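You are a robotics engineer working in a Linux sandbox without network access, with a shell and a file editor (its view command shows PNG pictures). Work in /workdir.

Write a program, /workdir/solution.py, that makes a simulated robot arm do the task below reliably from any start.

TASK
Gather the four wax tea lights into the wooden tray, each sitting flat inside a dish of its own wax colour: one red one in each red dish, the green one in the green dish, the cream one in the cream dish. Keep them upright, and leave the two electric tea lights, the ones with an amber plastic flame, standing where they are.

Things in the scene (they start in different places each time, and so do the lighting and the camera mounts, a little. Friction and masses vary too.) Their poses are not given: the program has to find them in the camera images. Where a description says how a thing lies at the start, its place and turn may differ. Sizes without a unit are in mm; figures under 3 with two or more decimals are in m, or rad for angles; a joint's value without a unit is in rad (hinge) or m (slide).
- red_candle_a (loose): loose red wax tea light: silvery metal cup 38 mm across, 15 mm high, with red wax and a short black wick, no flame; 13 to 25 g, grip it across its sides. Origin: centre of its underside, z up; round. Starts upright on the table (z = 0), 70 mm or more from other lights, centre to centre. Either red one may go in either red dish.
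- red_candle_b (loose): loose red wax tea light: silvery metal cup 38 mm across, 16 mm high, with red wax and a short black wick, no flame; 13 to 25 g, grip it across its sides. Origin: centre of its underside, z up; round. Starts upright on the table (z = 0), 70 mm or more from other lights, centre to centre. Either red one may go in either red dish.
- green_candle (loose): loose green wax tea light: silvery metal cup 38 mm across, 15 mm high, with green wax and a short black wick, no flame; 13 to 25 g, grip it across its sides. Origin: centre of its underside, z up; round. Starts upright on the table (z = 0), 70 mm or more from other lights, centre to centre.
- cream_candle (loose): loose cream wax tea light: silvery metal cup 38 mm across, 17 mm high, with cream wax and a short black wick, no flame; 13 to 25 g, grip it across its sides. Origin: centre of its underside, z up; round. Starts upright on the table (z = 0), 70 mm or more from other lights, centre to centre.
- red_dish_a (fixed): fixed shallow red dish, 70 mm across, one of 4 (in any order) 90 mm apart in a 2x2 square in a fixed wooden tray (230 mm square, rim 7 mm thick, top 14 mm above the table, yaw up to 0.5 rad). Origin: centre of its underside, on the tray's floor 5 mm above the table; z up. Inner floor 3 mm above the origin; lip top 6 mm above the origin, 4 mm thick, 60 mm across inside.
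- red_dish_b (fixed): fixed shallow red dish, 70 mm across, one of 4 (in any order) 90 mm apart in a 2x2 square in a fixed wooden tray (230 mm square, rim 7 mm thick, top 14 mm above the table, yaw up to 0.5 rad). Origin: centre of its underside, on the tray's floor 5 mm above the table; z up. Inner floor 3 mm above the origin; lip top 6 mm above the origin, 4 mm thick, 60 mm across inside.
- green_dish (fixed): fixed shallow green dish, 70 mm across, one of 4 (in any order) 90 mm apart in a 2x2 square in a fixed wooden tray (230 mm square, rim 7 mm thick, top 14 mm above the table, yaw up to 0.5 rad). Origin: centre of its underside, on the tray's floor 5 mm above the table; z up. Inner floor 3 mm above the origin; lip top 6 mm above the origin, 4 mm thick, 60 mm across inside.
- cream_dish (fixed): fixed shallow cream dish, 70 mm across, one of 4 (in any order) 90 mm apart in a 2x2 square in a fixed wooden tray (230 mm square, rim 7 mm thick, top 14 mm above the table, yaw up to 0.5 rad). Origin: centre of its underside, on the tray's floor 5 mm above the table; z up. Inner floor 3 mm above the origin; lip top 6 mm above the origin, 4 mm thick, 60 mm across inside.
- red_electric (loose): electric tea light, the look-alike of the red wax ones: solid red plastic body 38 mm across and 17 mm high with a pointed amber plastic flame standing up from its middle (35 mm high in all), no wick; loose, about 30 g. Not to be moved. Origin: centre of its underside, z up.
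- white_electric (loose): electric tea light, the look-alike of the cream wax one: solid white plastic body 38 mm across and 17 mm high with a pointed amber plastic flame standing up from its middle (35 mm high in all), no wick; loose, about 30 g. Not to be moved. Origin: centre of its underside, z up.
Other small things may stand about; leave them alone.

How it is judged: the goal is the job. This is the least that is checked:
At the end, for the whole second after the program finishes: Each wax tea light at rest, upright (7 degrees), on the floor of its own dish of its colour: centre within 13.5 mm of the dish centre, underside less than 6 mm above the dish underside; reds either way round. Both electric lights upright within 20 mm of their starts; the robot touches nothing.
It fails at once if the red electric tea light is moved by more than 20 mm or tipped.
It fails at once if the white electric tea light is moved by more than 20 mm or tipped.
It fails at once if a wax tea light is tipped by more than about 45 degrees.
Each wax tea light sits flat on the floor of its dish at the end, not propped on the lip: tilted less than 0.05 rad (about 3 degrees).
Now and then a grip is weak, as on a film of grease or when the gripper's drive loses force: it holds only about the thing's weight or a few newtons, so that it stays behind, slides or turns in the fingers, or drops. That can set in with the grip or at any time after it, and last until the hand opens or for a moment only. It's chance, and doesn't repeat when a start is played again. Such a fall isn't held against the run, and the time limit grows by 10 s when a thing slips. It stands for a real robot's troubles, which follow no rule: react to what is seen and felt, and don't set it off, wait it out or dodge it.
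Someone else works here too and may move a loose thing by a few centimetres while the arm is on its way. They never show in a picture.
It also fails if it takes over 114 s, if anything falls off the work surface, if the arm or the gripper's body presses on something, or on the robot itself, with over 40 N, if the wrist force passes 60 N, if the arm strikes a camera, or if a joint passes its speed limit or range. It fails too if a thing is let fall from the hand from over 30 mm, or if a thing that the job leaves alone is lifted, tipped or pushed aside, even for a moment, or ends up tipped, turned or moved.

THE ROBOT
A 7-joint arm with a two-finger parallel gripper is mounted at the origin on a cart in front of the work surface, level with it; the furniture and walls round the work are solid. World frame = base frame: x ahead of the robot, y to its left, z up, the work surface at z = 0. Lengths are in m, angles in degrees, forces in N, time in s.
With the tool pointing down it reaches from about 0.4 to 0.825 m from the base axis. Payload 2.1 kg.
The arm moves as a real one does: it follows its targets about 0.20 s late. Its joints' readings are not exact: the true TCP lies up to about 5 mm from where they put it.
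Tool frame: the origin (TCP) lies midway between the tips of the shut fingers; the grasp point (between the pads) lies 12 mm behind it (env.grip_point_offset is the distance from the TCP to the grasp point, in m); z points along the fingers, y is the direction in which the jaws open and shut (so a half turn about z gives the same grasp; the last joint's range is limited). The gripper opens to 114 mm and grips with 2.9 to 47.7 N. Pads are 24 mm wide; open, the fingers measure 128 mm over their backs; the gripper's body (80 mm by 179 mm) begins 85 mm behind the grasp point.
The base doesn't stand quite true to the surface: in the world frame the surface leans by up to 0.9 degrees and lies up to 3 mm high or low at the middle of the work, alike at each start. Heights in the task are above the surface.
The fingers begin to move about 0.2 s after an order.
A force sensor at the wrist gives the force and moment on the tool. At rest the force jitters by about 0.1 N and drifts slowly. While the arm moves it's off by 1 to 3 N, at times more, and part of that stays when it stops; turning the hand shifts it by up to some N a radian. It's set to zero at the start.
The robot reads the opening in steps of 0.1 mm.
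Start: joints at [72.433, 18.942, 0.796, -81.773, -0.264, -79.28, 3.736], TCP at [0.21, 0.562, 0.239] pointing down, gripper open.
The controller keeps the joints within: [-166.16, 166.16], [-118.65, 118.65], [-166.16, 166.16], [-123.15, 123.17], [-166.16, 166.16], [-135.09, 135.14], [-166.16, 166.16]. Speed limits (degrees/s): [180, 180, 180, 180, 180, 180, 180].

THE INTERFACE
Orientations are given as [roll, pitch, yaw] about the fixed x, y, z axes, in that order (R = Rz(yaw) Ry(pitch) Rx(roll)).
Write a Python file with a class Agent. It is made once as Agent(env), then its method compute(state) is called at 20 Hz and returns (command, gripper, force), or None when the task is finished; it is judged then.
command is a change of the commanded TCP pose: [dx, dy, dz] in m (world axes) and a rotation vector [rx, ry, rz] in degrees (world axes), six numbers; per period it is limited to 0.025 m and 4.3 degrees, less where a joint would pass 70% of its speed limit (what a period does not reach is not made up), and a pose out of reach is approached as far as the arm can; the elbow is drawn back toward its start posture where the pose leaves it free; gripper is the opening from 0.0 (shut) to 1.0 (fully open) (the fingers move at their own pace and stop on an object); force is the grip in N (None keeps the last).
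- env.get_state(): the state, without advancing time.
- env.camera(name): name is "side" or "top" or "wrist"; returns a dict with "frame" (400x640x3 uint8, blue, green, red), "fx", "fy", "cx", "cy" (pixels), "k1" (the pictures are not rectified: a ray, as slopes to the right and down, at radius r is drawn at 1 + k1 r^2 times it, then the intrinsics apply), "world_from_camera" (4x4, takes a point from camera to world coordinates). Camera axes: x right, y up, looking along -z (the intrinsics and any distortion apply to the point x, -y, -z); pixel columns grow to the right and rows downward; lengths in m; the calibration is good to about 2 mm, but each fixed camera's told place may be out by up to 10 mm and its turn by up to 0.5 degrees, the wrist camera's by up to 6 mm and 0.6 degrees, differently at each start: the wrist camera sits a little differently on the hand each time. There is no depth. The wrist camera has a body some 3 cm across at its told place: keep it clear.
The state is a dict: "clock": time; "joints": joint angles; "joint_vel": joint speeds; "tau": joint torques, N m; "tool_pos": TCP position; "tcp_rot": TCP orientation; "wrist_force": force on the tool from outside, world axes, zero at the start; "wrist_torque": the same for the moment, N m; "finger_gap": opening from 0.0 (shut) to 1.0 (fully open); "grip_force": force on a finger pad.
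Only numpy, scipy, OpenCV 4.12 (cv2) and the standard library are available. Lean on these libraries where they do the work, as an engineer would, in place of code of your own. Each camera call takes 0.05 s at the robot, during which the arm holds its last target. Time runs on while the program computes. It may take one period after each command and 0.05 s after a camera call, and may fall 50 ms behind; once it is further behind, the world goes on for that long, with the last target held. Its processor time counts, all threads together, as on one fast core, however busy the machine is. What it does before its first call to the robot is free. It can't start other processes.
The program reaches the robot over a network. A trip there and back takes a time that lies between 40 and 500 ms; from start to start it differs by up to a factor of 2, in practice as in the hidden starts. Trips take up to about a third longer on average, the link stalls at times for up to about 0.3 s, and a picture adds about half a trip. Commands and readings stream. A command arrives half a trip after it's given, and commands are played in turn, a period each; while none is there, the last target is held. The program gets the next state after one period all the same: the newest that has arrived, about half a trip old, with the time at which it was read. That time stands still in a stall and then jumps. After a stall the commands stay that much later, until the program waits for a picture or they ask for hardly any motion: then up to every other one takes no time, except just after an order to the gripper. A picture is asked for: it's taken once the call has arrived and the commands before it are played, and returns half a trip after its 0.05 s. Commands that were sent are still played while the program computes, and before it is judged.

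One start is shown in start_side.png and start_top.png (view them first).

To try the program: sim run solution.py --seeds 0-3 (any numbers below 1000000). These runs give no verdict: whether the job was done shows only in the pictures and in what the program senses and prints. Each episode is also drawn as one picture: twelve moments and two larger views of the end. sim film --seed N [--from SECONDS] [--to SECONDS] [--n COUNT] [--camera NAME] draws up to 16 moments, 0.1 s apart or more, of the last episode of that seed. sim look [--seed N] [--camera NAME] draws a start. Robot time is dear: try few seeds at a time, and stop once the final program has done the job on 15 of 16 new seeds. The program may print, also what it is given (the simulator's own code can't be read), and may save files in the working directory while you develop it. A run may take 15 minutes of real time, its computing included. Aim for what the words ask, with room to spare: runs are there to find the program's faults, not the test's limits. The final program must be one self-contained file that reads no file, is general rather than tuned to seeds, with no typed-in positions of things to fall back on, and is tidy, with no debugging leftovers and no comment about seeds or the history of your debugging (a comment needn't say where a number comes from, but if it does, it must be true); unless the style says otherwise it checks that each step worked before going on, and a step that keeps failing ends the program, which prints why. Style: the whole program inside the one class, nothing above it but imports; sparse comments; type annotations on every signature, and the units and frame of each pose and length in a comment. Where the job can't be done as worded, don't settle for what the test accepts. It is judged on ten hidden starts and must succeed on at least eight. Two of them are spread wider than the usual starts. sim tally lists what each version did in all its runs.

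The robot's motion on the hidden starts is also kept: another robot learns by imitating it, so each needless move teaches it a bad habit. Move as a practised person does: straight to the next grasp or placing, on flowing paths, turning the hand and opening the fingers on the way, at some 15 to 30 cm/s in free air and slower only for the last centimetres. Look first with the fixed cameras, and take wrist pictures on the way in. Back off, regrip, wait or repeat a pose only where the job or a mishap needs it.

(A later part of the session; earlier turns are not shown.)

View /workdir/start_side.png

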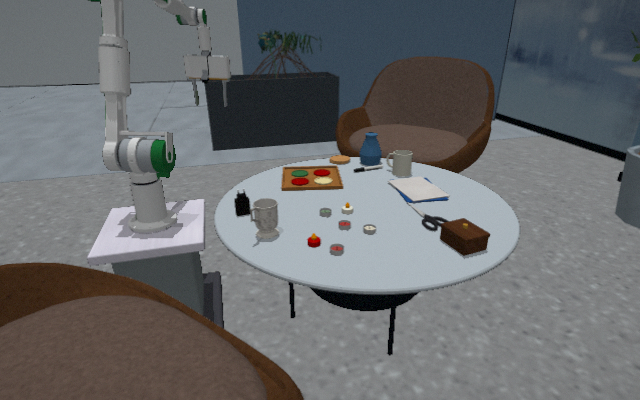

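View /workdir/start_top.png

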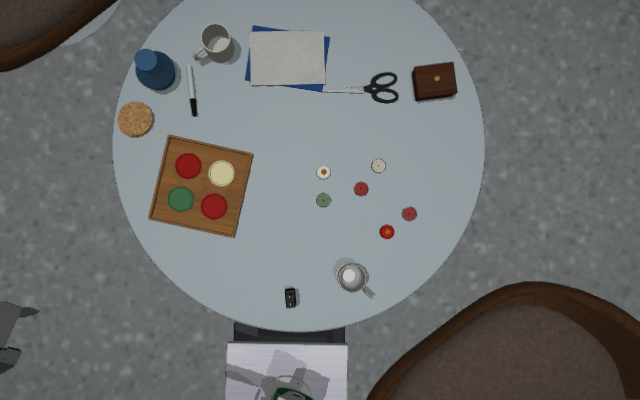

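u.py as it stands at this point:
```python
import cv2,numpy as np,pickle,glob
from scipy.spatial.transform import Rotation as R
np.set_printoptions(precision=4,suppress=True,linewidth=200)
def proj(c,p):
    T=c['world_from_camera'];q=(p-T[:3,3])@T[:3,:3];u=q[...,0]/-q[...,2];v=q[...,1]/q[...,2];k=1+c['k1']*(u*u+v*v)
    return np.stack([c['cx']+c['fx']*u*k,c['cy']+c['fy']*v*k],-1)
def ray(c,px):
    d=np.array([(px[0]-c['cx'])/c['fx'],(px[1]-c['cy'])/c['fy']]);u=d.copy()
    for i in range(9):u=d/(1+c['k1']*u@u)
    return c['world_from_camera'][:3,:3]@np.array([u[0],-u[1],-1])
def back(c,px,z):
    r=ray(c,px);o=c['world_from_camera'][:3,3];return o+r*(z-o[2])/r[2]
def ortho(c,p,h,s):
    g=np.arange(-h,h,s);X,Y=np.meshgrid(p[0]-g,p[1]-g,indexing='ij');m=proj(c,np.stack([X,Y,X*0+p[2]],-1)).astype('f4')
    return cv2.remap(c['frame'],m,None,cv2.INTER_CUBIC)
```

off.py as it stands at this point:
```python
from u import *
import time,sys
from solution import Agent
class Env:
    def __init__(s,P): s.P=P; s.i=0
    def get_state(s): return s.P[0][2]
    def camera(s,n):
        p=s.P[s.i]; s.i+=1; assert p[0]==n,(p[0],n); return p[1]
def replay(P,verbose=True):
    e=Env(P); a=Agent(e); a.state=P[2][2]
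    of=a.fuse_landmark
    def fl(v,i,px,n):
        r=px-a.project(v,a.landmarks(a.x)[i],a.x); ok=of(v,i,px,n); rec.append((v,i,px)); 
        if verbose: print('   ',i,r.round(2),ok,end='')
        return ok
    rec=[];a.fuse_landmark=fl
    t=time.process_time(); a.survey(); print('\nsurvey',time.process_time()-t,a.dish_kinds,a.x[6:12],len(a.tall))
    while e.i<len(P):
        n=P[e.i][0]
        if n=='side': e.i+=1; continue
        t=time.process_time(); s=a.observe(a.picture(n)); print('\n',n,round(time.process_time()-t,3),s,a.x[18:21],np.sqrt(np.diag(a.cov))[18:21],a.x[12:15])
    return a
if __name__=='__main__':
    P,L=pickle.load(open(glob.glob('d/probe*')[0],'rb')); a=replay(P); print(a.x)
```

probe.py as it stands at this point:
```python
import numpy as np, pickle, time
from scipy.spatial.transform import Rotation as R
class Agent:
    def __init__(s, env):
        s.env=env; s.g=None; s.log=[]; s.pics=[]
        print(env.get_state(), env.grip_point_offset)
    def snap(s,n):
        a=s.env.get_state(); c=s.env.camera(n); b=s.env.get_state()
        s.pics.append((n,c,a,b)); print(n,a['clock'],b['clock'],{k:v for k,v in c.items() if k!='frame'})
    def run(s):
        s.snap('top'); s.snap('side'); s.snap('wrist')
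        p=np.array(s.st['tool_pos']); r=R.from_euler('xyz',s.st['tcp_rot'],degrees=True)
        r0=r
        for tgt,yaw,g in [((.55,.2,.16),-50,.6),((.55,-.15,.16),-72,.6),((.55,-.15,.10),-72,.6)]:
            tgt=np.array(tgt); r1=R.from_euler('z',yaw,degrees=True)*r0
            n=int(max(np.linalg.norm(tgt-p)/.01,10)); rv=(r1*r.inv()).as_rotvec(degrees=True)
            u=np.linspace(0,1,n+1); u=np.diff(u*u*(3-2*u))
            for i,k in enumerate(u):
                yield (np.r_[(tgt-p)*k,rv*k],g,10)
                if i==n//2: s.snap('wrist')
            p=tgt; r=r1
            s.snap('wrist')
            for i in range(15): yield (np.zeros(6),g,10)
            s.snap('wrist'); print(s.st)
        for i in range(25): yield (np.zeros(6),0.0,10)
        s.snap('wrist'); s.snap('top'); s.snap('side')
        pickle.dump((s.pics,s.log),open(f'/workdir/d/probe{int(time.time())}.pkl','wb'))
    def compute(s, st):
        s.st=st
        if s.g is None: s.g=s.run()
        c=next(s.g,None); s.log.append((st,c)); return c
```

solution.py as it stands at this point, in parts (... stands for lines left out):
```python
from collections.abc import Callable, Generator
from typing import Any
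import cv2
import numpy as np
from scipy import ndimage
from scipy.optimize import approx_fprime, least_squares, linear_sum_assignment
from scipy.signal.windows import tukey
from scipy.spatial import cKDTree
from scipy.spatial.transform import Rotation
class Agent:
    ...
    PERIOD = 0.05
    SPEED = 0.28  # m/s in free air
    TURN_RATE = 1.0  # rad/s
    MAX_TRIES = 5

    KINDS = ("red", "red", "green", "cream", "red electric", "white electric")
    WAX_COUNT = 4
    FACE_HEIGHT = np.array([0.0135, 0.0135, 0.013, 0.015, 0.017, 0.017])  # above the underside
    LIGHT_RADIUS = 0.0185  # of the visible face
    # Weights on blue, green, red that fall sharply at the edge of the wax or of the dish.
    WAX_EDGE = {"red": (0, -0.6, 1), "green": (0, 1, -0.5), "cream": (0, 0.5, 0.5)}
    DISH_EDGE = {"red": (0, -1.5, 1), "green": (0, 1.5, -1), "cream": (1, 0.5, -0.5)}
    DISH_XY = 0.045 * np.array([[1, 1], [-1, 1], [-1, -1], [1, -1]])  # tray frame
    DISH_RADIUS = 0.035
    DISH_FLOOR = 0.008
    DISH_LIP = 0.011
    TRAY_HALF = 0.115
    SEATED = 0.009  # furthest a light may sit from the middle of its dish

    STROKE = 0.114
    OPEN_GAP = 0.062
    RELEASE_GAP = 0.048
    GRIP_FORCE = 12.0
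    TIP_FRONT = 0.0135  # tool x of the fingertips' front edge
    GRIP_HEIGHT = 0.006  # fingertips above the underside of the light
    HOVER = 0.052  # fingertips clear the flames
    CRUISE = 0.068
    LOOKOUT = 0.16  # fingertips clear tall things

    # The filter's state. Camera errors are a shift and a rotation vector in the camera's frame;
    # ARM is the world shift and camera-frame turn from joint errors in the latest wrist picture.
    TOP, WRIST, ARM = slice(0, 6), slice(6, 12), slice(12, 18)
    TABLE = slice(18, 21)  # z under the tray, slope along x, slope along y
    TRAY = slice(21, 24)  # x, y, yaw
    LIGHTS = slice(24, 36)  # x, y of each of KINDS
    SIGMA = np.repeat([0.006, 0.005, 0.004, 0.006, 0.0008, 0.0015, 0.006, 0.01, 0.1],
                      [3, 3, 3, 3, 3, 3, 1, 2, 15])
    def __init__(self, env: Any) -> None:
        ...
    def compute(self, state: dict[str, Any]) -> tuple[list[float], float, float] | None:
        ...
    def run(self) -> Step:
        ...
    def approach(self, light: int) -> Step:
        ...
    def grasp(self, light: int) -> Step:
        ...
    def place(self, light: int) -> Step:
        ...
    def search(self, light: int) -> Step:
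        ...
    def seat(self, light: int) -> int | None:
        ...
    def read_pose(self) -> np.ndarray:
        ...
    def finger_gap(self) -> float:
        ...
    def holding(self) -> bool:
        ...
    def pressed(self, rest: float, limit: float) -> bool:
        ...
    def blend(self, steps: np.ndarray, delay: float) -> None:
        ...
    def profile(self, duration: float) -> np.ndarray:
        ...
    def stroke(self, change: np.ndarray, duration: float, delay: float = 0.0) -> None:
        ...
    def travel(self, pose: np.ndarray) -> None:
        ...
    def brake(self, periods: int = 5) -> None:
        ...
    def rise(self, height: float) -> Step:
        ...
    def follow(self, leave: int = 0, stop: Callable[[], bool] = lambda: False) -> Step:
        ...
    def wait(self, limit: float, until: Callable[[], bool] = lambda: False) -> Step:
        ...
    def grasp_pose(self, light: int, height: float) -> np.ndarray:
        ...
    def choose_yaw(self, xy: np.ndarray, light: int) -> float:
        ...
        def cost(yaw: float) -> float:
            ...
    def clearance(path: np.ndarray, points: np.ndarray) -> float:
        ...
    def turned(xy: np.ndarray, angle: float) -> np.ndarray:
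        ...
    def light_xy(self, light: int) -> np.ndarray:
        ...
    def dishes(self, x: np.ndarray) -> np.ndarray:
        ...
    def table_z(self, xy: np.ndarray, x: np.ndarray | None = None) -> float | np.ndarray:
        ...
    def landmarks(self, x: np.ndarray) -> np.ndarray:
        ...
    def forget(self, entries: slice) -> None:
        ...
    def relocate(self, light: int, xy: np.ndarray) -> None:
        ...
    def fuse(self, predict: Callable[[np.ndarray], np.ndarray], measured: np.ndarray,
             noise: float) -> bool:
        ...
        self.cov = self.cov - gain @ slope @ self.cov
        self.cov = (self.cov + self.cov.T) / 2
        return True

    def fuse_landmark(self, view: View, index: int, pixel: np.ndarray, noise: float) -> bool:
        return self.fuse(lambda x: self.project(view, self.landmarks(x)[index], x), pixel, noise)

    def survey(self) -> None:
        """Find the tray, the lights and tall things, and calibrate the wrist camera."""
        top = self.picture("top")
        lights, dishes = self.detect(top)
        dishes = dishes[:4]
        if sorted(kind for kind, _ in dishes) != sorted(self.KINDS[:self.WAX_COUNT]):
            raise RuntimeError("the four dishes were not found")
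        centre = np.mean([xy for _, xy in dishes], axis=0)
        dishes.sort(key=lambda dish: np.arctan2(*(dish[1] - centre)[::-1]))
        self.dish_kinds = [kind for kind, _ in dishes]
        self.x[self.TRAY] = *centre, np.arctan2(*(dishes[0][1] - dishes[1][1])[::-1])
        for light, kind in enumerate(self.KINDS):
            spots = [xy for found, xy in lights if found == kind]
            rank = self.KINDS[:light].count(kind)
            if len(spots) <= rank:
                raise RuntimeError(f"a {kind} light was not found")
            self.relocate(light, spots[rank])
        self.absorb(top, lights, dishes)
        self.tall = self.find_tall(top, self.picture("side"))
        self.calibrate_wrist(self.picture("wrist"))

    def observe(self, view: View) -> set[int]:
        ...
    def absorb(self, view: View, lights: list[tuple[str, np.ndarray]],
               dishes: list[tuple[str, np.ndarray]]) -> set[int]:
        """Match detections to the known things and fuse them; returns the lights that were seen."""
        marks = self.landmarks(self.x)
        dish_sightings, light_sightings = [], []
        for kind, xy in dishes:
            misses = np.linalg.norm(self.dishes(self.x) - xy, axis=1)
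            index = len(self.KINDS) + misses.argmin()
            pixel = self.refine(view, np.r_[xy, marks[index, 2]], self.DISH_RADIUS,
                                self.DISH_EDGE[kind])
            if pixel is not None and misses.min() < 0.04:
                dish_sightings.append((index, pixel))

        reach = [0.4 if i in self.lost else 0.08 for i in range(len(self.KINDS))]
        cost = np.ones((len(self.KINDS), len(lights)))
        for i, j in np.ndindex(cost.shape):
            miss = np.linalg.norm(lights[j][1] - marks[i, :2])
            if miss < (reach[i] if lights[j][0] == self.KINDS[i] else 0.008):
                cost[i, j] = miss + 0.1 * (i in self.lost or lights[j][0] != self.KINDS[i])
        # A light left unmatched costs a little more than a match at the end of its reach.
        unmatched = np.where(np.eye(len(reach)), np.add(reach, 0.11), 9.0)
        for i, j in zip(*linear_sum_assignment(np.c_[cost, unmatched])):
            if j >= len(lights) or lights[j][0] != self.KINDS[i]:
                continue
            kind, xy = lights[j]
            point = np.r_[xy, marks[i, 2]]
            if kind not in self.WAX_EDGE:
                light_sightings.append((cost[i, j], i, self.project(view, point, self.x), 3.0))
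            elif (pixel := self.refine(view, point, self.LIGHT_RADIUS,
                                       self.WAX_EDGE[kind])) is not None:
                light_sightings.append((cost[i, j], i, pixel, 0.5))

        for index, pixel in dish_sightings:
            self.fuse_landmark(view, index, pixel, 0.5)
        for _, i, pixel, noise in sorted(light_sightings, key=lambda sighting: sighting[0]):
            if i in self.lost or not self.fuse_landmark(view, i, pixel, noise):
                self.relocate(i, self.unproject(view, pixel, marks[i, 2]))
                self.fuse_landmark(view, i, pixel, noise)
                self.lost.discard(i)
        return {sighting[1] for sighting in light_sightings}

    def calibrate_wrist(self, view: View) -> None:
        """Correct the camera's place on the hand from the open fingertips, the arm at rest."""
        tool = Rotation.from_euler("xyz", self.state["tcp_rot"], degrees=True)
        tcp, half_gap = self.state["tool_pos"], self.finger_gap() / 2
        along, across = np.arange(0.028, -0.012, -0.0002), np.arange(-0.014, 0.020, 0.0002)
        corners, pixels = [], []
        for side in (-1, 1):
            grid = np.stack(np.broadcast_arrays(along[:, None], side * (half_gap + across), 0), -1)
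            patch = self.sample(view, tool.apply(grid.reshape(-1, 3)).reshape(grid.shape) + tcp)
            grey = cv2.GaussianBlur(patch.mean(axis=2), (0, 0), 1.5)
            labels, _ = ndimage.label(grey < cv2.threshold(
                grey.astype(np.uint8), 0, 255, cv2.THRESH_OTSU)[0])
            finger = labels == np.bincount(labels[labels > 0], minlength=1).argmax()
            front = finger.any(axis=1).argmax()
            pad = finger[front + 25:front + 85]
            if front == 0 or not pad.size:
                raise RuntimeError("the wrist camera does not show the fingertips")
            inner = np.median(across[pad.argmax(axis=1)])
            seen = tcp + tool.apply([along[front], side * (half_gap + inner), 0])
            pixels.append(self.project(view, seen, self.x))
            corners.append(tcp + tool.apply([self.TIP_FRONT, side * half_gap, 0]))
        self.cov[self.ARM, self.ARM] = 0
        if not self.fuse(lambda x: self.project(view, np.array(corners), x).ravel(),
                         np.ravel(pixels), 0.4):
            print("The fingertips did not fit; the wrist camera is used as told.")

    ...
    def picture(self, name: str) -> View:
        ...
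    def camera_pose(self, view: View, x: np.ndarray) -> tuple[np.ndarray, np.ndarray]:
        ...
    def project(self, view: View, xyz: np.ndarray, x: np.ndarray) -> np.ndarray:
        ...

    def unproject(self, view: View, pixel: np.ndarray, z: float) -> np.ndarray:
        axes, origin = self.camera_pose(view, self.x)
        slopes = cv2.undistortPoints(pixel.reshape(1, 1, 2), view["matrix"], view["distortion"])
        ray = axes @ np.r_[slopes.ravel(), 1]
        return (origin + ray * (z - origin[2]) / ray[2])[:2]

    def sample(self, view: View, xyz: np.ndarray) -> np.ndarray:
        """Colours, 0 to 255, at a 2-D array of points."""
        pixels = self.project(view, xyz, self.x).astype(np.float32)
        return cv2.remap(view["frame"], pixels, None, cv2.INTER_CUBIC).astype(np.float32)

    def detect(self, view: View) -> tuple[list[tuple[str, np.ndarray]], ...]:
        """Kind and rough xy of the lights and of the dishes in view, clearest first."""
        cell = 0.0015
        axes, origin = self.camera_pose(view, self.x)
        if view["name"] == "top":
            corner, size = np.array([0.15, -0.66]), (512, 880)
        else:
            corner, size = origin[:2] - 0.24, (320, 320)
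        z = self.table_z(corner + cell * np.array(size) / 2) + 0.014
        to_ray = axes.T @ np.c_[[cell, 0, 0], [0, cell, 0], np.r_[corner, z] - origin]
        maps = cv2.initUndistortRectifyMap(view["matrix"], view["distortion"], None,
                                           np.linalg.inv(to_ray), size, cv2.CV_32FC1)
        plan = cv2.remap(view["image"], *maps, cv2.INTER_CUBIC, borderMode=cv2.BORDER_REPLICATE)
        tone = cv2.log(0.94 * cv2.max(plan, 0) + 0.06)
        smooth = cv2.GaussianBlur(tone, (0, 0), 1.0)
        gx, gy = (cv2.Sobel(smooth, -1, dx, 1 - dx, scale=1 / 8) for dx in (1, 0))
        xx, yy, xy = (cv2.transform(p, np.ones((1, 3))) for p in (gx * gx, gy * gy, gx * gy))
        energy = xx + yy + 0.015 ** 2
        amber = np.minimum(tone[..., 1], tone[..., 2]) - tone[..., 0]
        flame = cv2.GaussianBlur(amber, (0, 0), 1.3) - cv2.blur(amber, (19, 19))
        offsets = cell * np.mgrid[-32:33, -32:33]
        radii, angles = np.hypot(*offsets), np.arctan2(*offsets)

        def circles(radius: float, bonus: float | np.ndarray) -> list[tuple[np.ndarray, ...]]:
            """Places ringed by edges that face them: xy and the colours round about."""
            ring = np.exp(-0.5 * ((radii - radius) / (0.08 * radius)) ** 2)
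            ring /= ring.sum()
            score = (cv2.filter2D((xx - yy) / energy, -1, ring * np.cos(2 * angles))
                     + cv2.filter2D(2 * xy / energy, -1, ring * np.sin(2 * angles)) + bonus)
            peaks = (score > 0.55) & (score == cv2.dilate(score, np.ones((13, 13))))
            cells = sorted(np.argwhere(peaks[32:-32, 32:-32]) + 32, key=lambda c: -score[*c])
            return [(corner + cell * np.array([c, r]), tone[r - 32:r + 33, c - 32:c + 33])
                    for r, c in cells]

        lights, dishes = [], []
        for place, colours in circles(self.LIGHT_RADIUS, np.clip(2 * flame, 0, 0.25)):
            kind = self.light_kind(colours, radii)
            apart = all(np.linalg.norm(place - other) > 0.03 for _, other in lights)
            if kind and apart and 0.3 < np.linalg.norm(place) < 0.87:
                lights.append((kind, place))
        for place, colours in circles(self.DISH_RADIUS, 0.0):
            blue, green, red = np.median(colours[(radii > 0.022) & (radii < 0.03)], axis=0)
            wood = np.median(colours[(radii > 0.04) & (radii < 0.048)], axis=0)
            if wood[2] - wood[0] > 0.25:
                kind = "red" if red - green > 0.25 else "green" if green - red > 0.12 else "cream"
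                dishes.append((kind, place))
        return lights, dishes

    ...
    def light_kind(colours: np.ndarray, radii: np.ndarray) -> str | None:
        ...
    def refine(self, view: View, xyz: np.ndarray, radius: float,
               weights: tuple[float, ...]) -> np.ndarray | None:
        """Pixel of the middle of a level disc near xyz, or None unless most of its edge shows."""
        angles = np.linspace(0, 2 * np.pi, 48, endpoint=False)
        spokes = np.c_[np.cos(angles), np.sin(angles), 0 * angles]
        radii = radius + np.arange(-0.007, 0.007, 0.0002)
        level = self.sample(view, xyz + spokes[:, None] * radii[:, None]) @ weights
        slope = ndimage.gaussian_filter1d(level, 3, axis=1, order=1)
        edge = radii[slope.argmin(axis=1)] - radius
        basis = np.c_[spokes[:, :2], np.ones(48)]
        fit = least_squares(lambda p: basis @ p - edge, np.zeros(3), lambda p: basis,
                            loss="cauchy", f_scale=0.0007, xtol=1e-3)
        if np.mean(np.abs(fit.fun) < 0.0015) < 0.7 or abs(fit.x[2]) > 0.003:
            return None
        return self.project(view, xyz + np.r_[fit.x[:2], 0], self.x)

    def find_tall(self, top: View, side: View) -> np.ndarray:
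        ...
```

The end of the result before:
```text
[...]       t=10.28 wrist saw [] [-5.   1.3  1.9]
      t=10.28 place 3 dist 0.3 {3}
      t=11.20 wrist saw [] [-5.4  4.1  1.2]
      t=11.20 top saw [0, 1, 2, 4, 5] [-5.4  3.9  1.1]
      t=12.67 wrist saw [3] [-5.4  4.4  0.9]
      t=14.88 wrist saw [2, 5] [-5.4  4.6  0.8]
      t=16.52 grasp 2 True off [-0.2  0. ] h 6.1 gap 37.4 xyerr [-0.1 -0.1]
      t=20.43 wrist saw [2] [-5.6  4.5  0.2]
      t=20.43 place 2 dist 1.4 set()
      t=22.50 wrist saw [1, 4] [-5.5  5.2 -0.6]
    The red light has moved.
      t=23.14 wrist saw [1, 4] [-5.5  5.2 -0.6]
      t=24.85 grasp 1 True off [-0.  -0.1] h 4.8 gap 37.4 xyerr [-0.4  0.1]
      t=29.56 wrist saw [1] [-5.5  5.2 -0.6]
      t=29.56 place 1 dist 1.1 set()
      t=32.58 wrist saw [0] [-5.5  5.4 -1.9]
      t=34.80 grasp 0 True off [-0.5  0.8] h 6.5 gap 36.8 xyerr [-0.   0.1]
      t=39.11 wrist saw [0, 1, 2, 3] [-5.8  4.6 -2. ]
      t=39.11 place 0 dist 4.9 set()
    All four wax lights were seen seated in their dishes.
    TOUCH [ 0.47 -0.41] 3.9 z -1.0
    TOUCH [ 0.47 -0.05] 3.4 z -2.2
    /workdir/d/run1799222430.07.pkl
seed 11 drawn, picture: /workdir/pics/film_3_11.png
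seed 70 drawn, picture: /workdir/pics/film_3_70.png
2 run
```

```bash
cd /workdir; cat > pl.py <<'E'
from u import *
import sys
def plot(f,out,t0=0,t1=99):
    P,L,x=pickle.load(open(f,'rb'))
    L=[l for l in L if t0<=l[0]['clock']<=t1]
    t=np.array([l[0]['clock'] for l in L]);p=np.array([l[0]['tool_pos'] for l in L]);c=np.array([l[2] for l in L])
    F=np.array([l[0]['wrist_force'] for l in L]);g=np.array([[l[0]['finger_gap']*114,l[0]['grip_force']] for l in L])
    v=np.linalg.norm(np.diff(p,axis=0),axis=1)/np.maximum(np.diff(t),.02)
    im=np.full((1000,1600,3),255,'u1');X=(t-t[0])/(t[-1]-t[0])*1550+40
    for k,(ys,lo,hi,n) in enumerate([([p[:,2]*1000,c[:,2]*1000],-10,90,'z'),([np.r_[0,v]],0,.4,'v'),([F[:,2]],-5,20,'Fz'),([g[:,0],g[:,1]],0,70,'gap/grip')]):
        for q in np.linspace(lo,hi,11):
            y=int(250*k+240-(q-lo)/(hi-lo)*230);cv2.line(im,(40,y),(1600,y),(225,)*3);cv2.putText(im,f'{q:.3g}',(0,y),0,.35,(0,0,0))
        for y,col in zip(ys,[(200,0,0),(0,0,220)]): cv2.polylines(im,[np.c_[X,250*k+240-(np.clip(y,lo,hi)-lo)/(hi-lo)*230].astype('i4')],False,col)
        cv2.putText(im,n,(50,250*k+25),0,.6,(0,0,0))
    for s in range(int(t[0])+1,int(t[-1])+1): xx=int(np.interp(s,t,X));cv2.line(im,(xx,0),(xx,1000),(235,)*3);cv2.putText(im,str(s),(xx,998),0,.4,(0,0,0))
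    cv2.imwrite(out,im)
def pics(f,out):
    P,L,x=pickle.load(open(f,'rb'));im=[cv2.putText(p[1]['frame'].copy(),f"{i} {p[2]['clock']:.1f}",(5,20),0,.6,(0,255,255)) for i,p in enumerate(P)][3:]
    while len(im)%3: im.append(im[0]*0)
    cv2.imwrite(out,np.vstack([np.hstack(im[i:i+3]) for i in range(0,len(im),3)]))
E
python3 -c "
from pl import *
plot('d/run1799222430.65.pkl','m.png',0,21);pics('d/run1799222430.07.pkl','m2.png')"
```

View /workdir/m.png

View /workdir/m2.png

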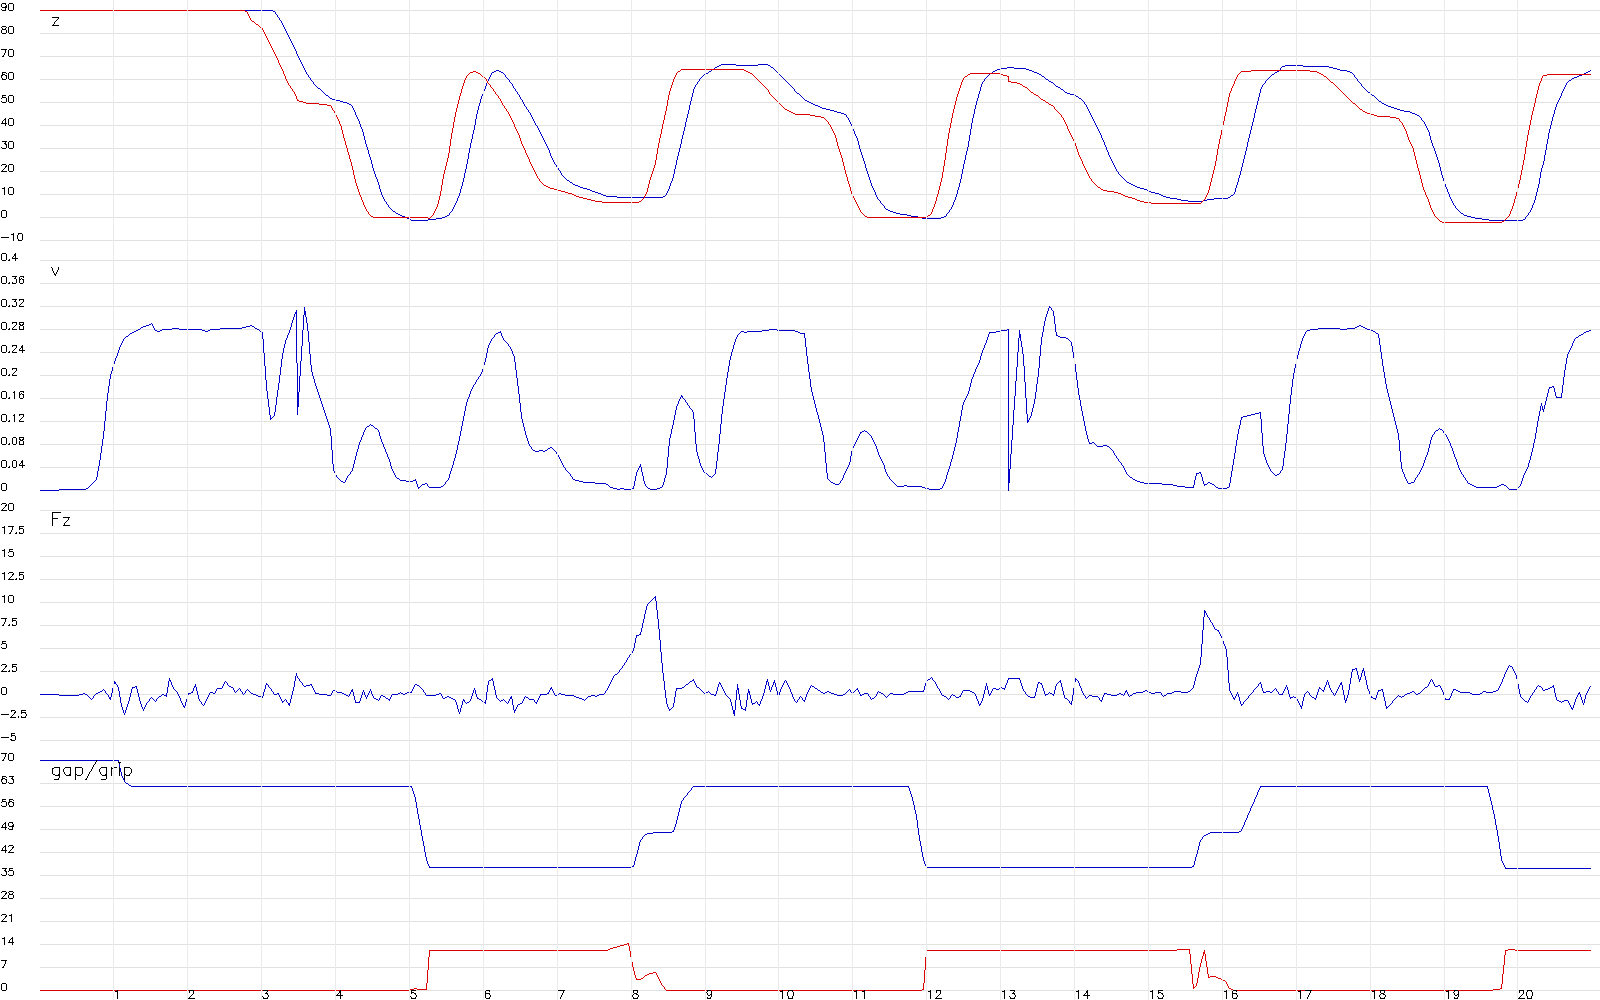

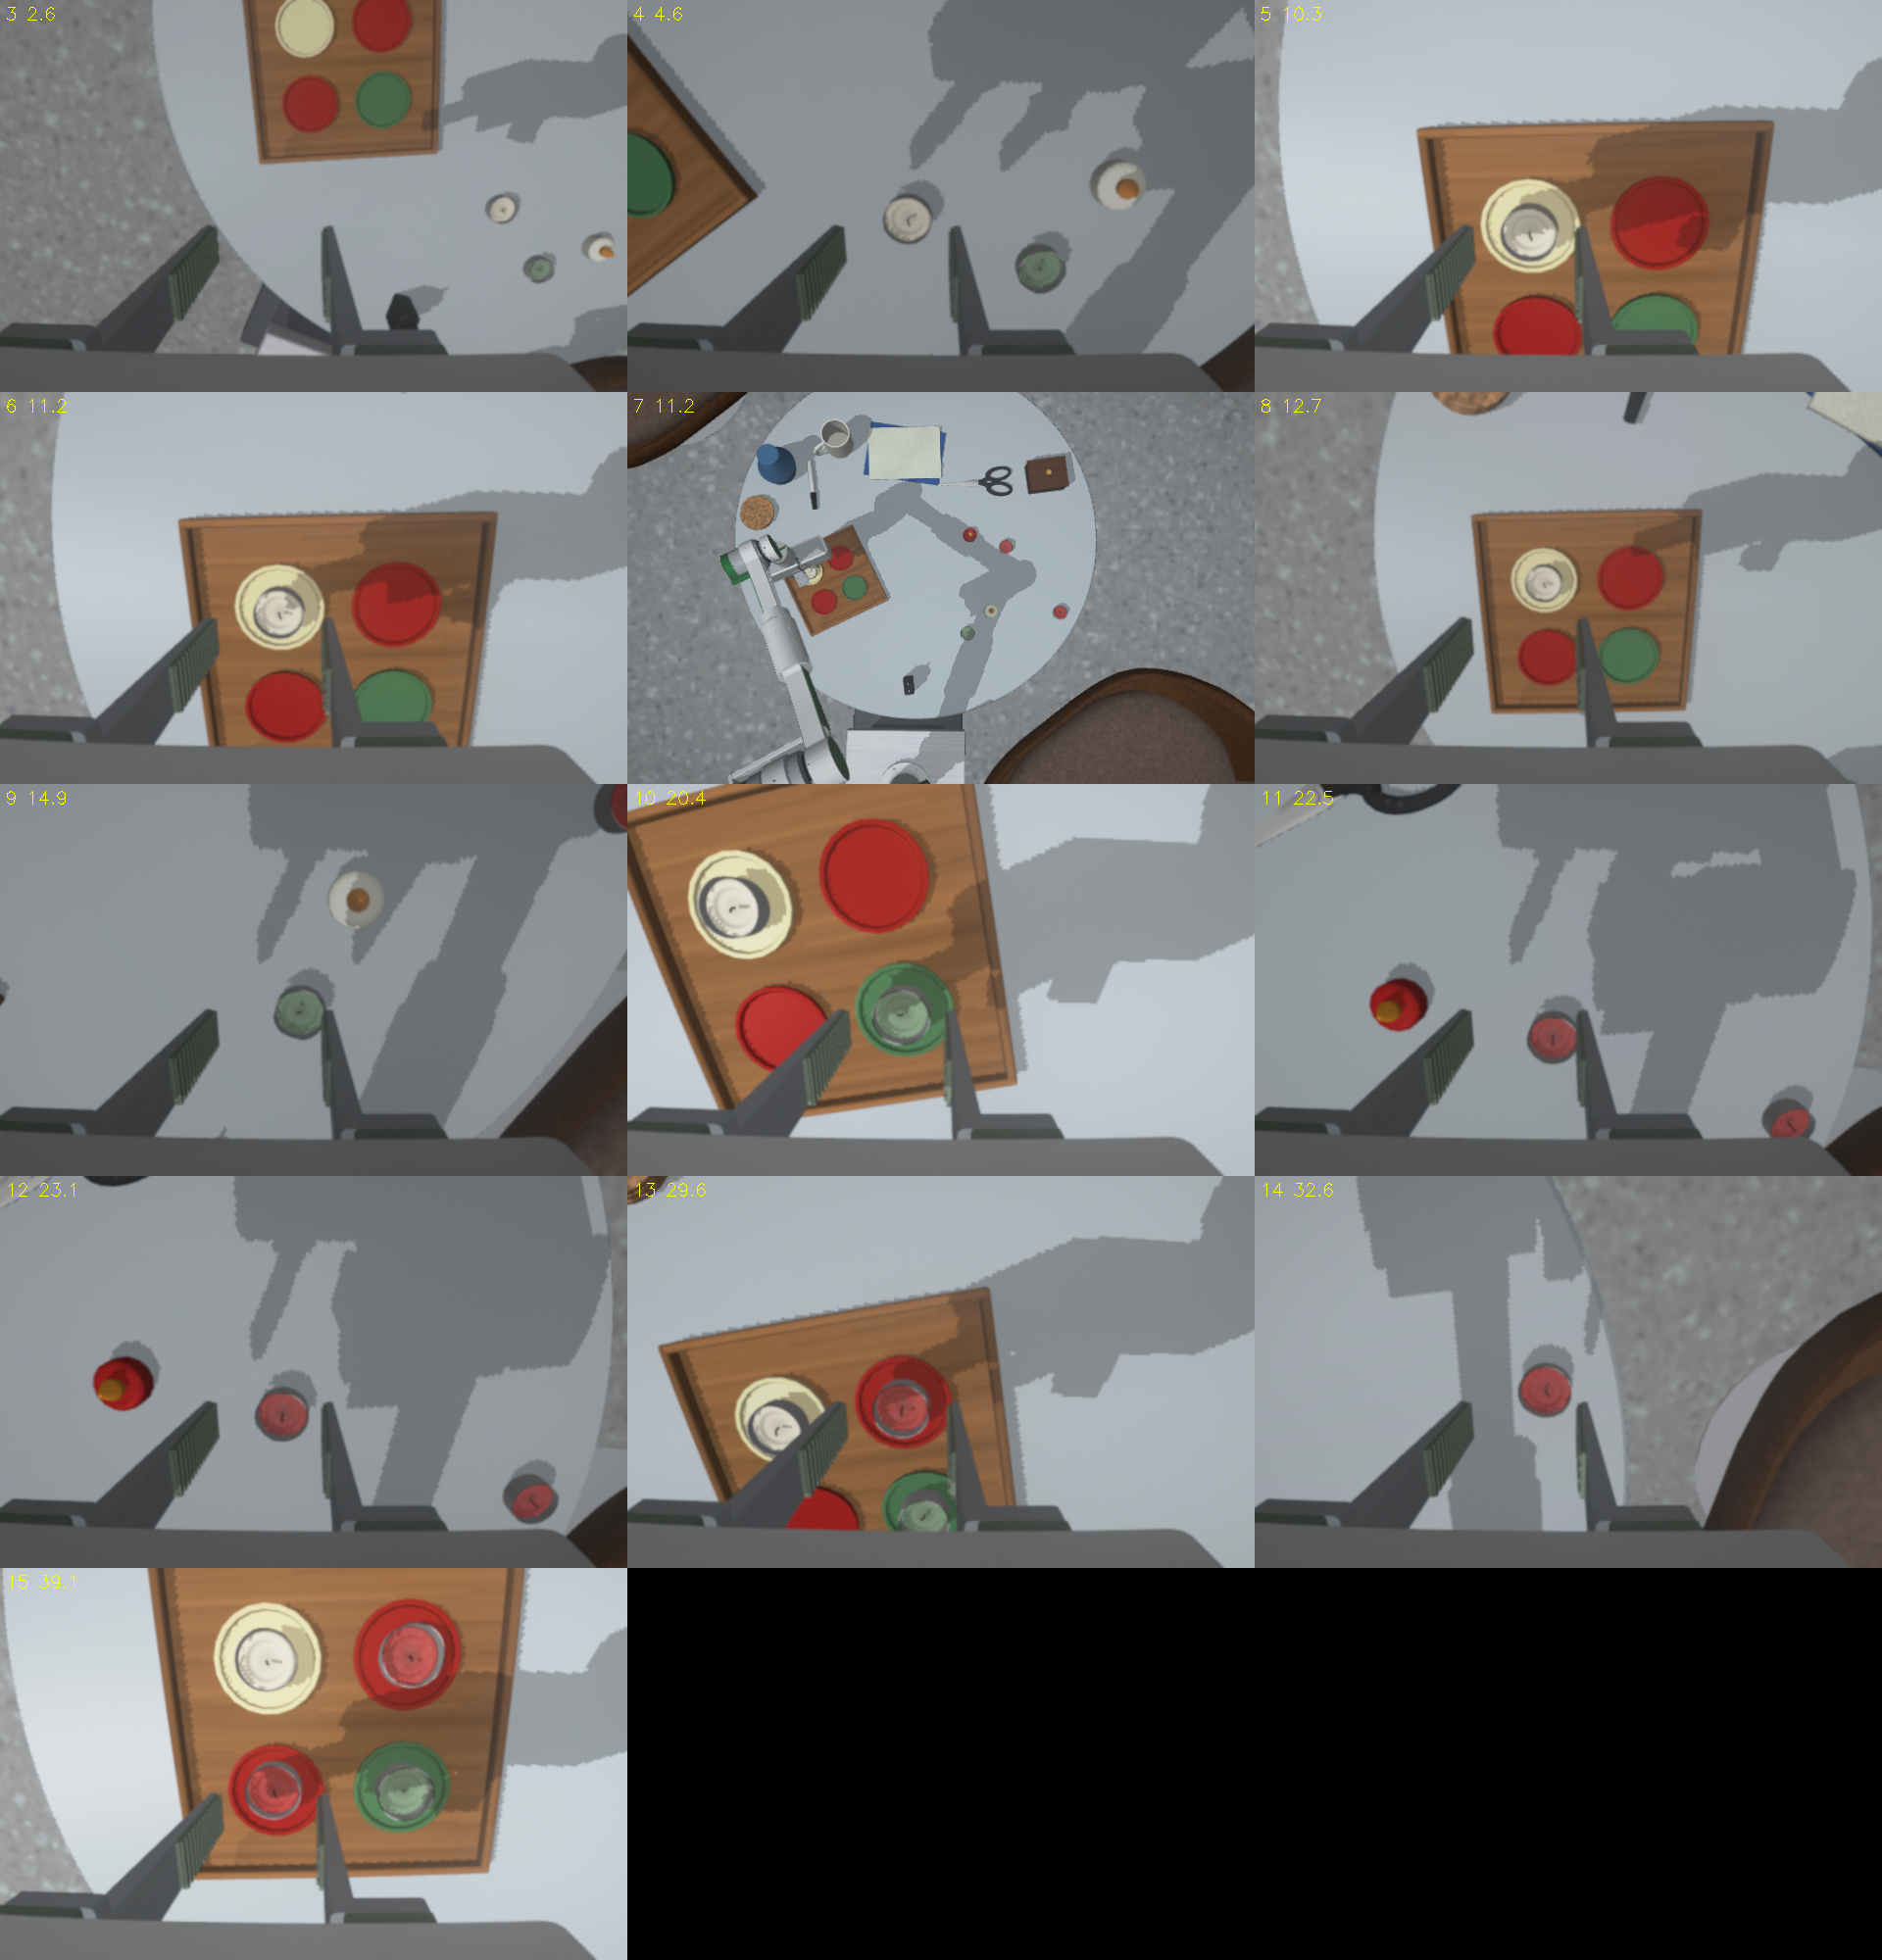

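```bash
cd /workdir; cat > an.py <<'E'
from off import *
from scipy.optimize import least_squares
tiles=[]
for f in sorted(glob.glob('d/run*')):
    P,L,xf=pickle.load(open(f,'rb'))
    e=Env(P); a=Agent(e); a.state=P[2][2]; a.survey(); print(f,a.x[6:12])
    e.i=2; v=a.picture('wrist'); tool=R.from_euler('xyz',a.state['tcp_rot'],degrees=True)
    g=np.stack(np.broadcast_arrays(np.arange(.022,-.025,-.0001)[:,None],np.arange(-.07,.07,.0001),0),-1)
    t=cv2.convertScaleAbs(a.sample(v,tool.apply(g.reshape(-1,3)).reshape(g.shape)+a.state['tool_pos']),alpha=1.8)
    for y in (130,1270): cv2.line(t,(y,0),(y,500),(0,0,255))
    for y in (100,220,340): cv2.line(t,(0,y),(1400,y),(0,0,255))
    tiles.append(t)
    xw=a.x.copy()
    for k in range(3,len(P)):
        if P[k][0]!='wrist': continue
        e.i=k; v=a.picture('wrist'); a.x=P[k][3]['x'].copy(); a.x[12:18]=0; a.support=P[k][3]['support']
        li,di=a.detect(v); m=a.landmarks(a.x); S=[]
        for kind,xy in di:
            i=6+np.linalg.norm(m[6:,:2]-xy,axis=1).argmin(); px=a.refine(v,np.r_[xy,m[i,2]],.035,a.DISH_EDGE[kind])
            if px is not None: S.append((i,px))
        z=None
        if len(S)>1:
            def res(p):
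                x=a.x.copy();x[21:24]=p[:3];x[18]=p[3];x[19:21]=0;mm=a.landmarks(x);return np.ravel([a.project(v,mm[i],x)-px for i,px in S])
            r=least_squares(res,np.r_[a.x[21:24],0]);z=(round(r.x[3]*1000,1),np.abs(r.fun).max().round(2))
        print(k,'camz %.3f'%v['world_from_camera'][2,3],len(di),len(S),z,[(kd, a.refine(v,np.r_[xy,a.table_z(xy)+.015],.0185,a.WAX_EDGE[kd]) is not None if kd in a.WAX_EDGE else '') for kd,xy in li])
cv2.imwrite('m.png',np.vstack(tiles))
E
python3 an.py
```

View /workdir/m.png

```text
d/run1799222430.07.pkl [ 0.0048 -0.0016  0.0033  0.0008  0.0023 -0.0029]
3 camz 0.418 4 4 (np.float64(-5.1), np.float64(0.11)) []
4 camz 0.244 0 0 None [('white electric', ''), ('cream', True), ('green', True)]
5 camz 0.217 2 2 (np.float64(-5.2), np.float64(0.0)) [('cream', True)]
6 camz 0.242 4 3 (np.float64(-5.9), np.float64(0.22)) [('cream', True)]
8 camz 0.333 4 4 (np.float64(-5.7), np.float64(0.18)) [('cream', True)]
9 camz 0.230 0 0 None [('white electric', ''), ('green', True)]
10 camz 0.216 3 3 (np.float64(-5.6), np.float64(0.07)) [('green', True), ('cream', True)]
11 camz 0.230 0 0 None [('red electric', ''), ('red', True)]
12 camz 0.225 0 0 None [('red electric', ''), ('red', True)]
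13 camz 0.220 1 1 None [('red', True), ('cream', False), ('green', True), ('red', False)]
14 camz 0.227 0 0 None [('red', True)]
15 camz 0.223 4 4 (np.float64(-5.6), np.float64(0.19)) [('red', True), ('red', True), ('cream', True), ('green', True)]
d/run1799222430.65.pkl [-0.0018 -0.0056 -0.0027  0.0023 -0.0013 -0.0011]
3 camz 0.282 3 2 (np.float64(0.7), np.float64(0.0)) [('red', True)]
4 camz 0.233 2 2 (np.float64(-8.0), np.float64(0.0)) [('white electric', ''), ('red', True), ('green', True)]
5 camz 0.218 4 3 (np.float64(-3.7), np.float64(0.03)) [('red electric', ''), ('white electric', ''), ('red', True)]
6 camz 0.228 0 0 None [('green', True), ('cream', True)]
7 camz 0.219 4 4 (np.float64(-3.7), np.float64(0.25)) [('red', True), ('green', False), ('red electric', '')]
8 camz 0.227 0 0 None [('red', True), ('cream', True)]
9 camz 0.219 2 1 None [('red', True), ('red', True)]
10 camz 0.225 0 0 None [('cream', True)]
11 camz 0.220 3 3 (np.float64(-3.4), np.float64(0.11)) [('red', True), ('red', True), ('cream', True)]
```

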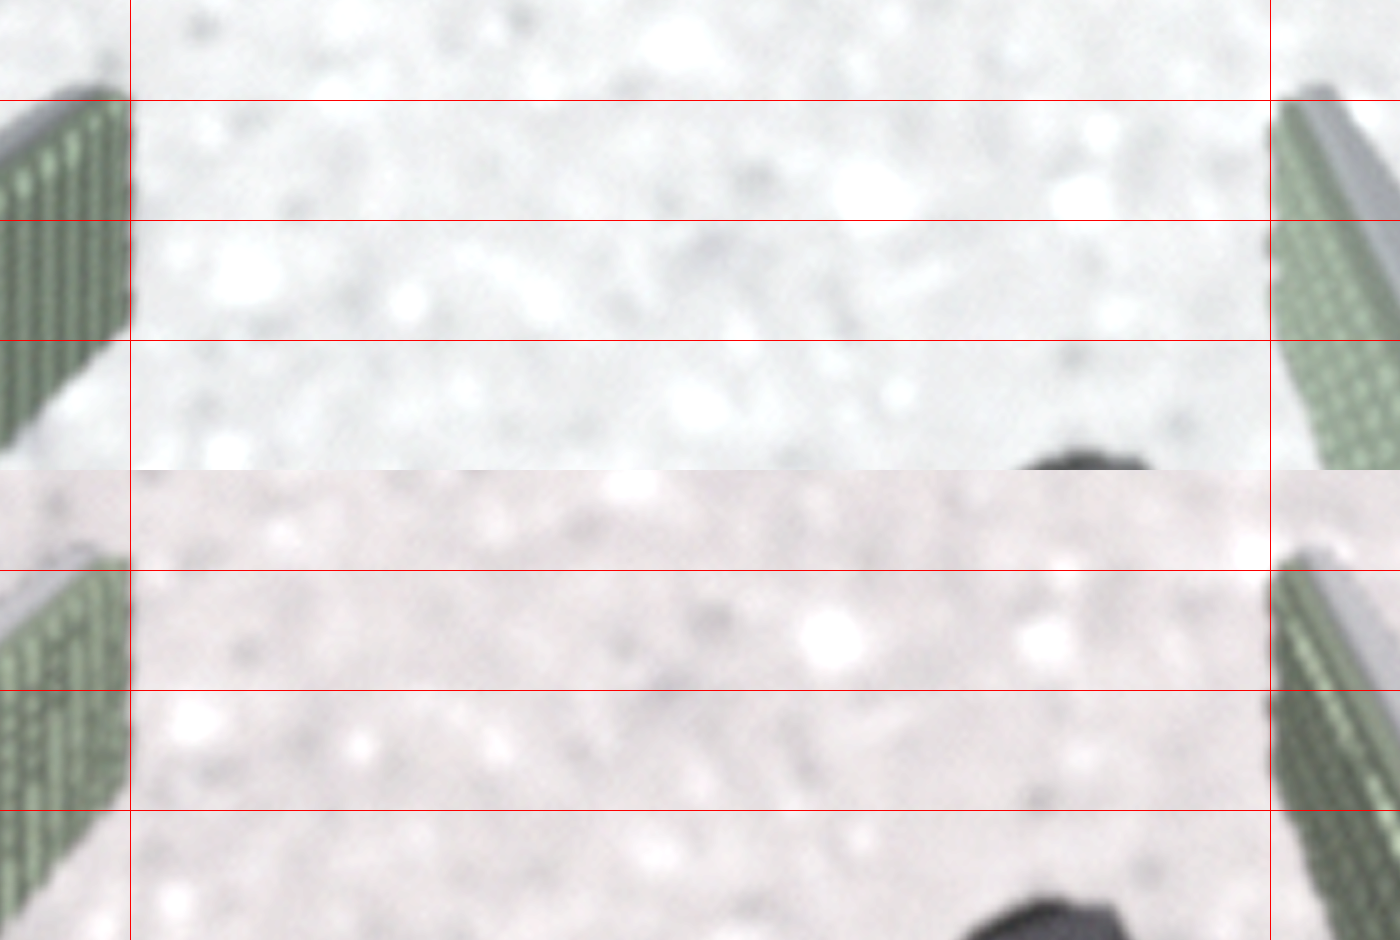

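```bash
cd /workdir; python3 - <<'E'
s=open('solution.py').read()
a=s.index("        along, across = np.arange(0.028");b=s.index("        self.cov[self.ARM, self.ARM] = 0")
s=s[:a]+'''        cell = 0.0002
        along, across = np.arange(0.026, -0.016, -cell), np.arange(-0.012, 0.018, cell)
        corners, pixels = [], []
        for side in (-1, 1):
            grid = np.stack(np.broadcast_arrays(along[:, None], side * (half_gap + across), 0), -1)
            patch = self.sample(view, tool.apply(grid.reshape(-1, 3)).reshape(grid.shape) + tcp)
            patch = cv2.GaussianBlur(patch / np.median(patch[:15], axis=(0, 1)), (0, 0), 2)
            green = patch @ (-0.5, 1, -0.5)
            labels, _ = ndimage.label(green > 0.5 * np.percentile(green, 92))
            pad = labels == np.bincount(labels[labels > 0], minlength=1).argmax()
            front = pad.any(axis=1).argmax()
            rows = slice(front + 20, front + 85)
            rough = int(np.median(pad[rows].argmax(axis=1)))
            fall = -np.gradient(patch[rows].mean(axis=(0, 2)))
            fall[np.abs(np.arange(len(fall)) - rough) > 8] = 0
            inner = np.average(across, weights=np.maximum(fall - fall.max() / 2, 0) + 1e-9)
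            seen = tcp + tool.apply([along[front], side * (half_gap + inner), 0])
            pixels.append(self.project(view, seen, self.x))
            corners.append(tcp + tool.apply([self.PAD_CORNER[0], side * half_gap,
                                             self.PAD_CORNER[1]]))
'''+s[b:]
s=s.replace("    TIP_FRONT = 0.0135  # tool x of the fingertips' front edge\n","    PAD_CORNER = (0.0125, 0.0)  # tool x and z of the pads' front corner\n")
s=s.replace("            pixel = self.refine(view, np.r_[xy, marks[index, 2]], self.DISH_RADIUS,\n                                self.DISH_EDGE[kind])",
"            pixel = self.refine(view, self.at_level(view, xy, marks[index, 2]), self.DISH_RADIUS,\n                                self.DISH_EDGE[kind])")
s=s.replace("            point = np.r_[xy, marks[i, 2]]\n","            point = self.at_level(view, xy, marks[i, 2])\n")
s=s.replace('''    def sample(self''','''    def at_level(self, view: View, xy: np.ndarray, z: float) -> np.ndarray:
        """xyz at level z on the line of sight through a detection's xy."""
        point = np.r_[xy, self.table_z(xy) + self.DETECT_HEIGHT]
        return np.r_[self.unproject(view, self.project(view, point, self.x), z), z]

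    def sample(self''')
s=s.replace("/ 2) + 0.014","/ 2) + self.DETECT_HEIGHT").replace("    LIGHT_RADIUS =","    DETECT_HEIGHT = 0.014\n    LIGHT_RADIUS =")
s=s.replace("        edge = radii[slope.argmin(axis=1)] - radius","        likely = np.exp(-0.5 * ((radii - radius) / 0.004) ** 2)\n        edge = radii[(slope * likely).argmin(axis=1)] - radius")
open('solution.py','w').write(s)
w=open('wrap.txt').read()
w=w.replace("    def grasp(s,i):\n","""    def grasp(s,i):
        if s.TOUCH:
            xy=s.light_xy(i); s.stroke(np.r_[xy-s.goal[:2],0,0],.4); s.stroke(np.array([0,0,s.table_z(xy)+.009-s.goal[2],0]),.8); yield from s.follow(); yield from s.wait(.5)
            rest=s.state['wrist_force'][2]; s.blend(np.tile([0,0,-.00025,0],(70,1)),0)
            yield from s.follow(stop=lambda:s.pressed(rest,1.2))
            z=s.state['tool_pos'][2]; s.ev.append((len(s.pics)-1,i,xy,z)); print('TOUCH',xy.round(2),'err %.1f'%((z-s.table_z(xy))*1000),'z %.1f'%(z*1000))
            s.brake(0); s.GRIP_HEIGHT=z+.006-s.table_z(xy)
""")
a=w.index("    def run(s)");b=w.index("    def survey")
w=w[:a]+w[b:]
w=w.replace("(s.pics,s.log,s.x)","(s.pics,s.log,(s.x,s.ev))")
open('wrap.txt','w').write(w)
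E
python3 an.py | grep -v camz;  python3 an.py | grep -E '^(5|6|13) '
```

View /workdir/m.png

```text
d/run1799222430.07.pkl [ 0.0049 -0.0023  0.0029  0.0011  0.0016 -0.0108]
d/run1799222430.65.pkl [-0.0019 -0.005  -0.0024  0.0021 -0.0014 -0.0025]
5 camz 0.217 2 2 (np.float64(-5.4), np.float64(0.0)) [('cream', True)]
6 camz 0.242 4 4 (np.float64(-6.7), np.float64(0.72)) [('cream', True)]
13 camz 0.220 1 1 None [('red', True), ('cream', True), ('green', True), ('red', False)]
5 camz 0.218 4 4 (np.float64(-4.9), np.float64(2.02)) [('red electric', ''), ('white electric', ''), ('red', True)]
6 camz 0.228 0 0 None [('green', True), ('cream', True)]
```

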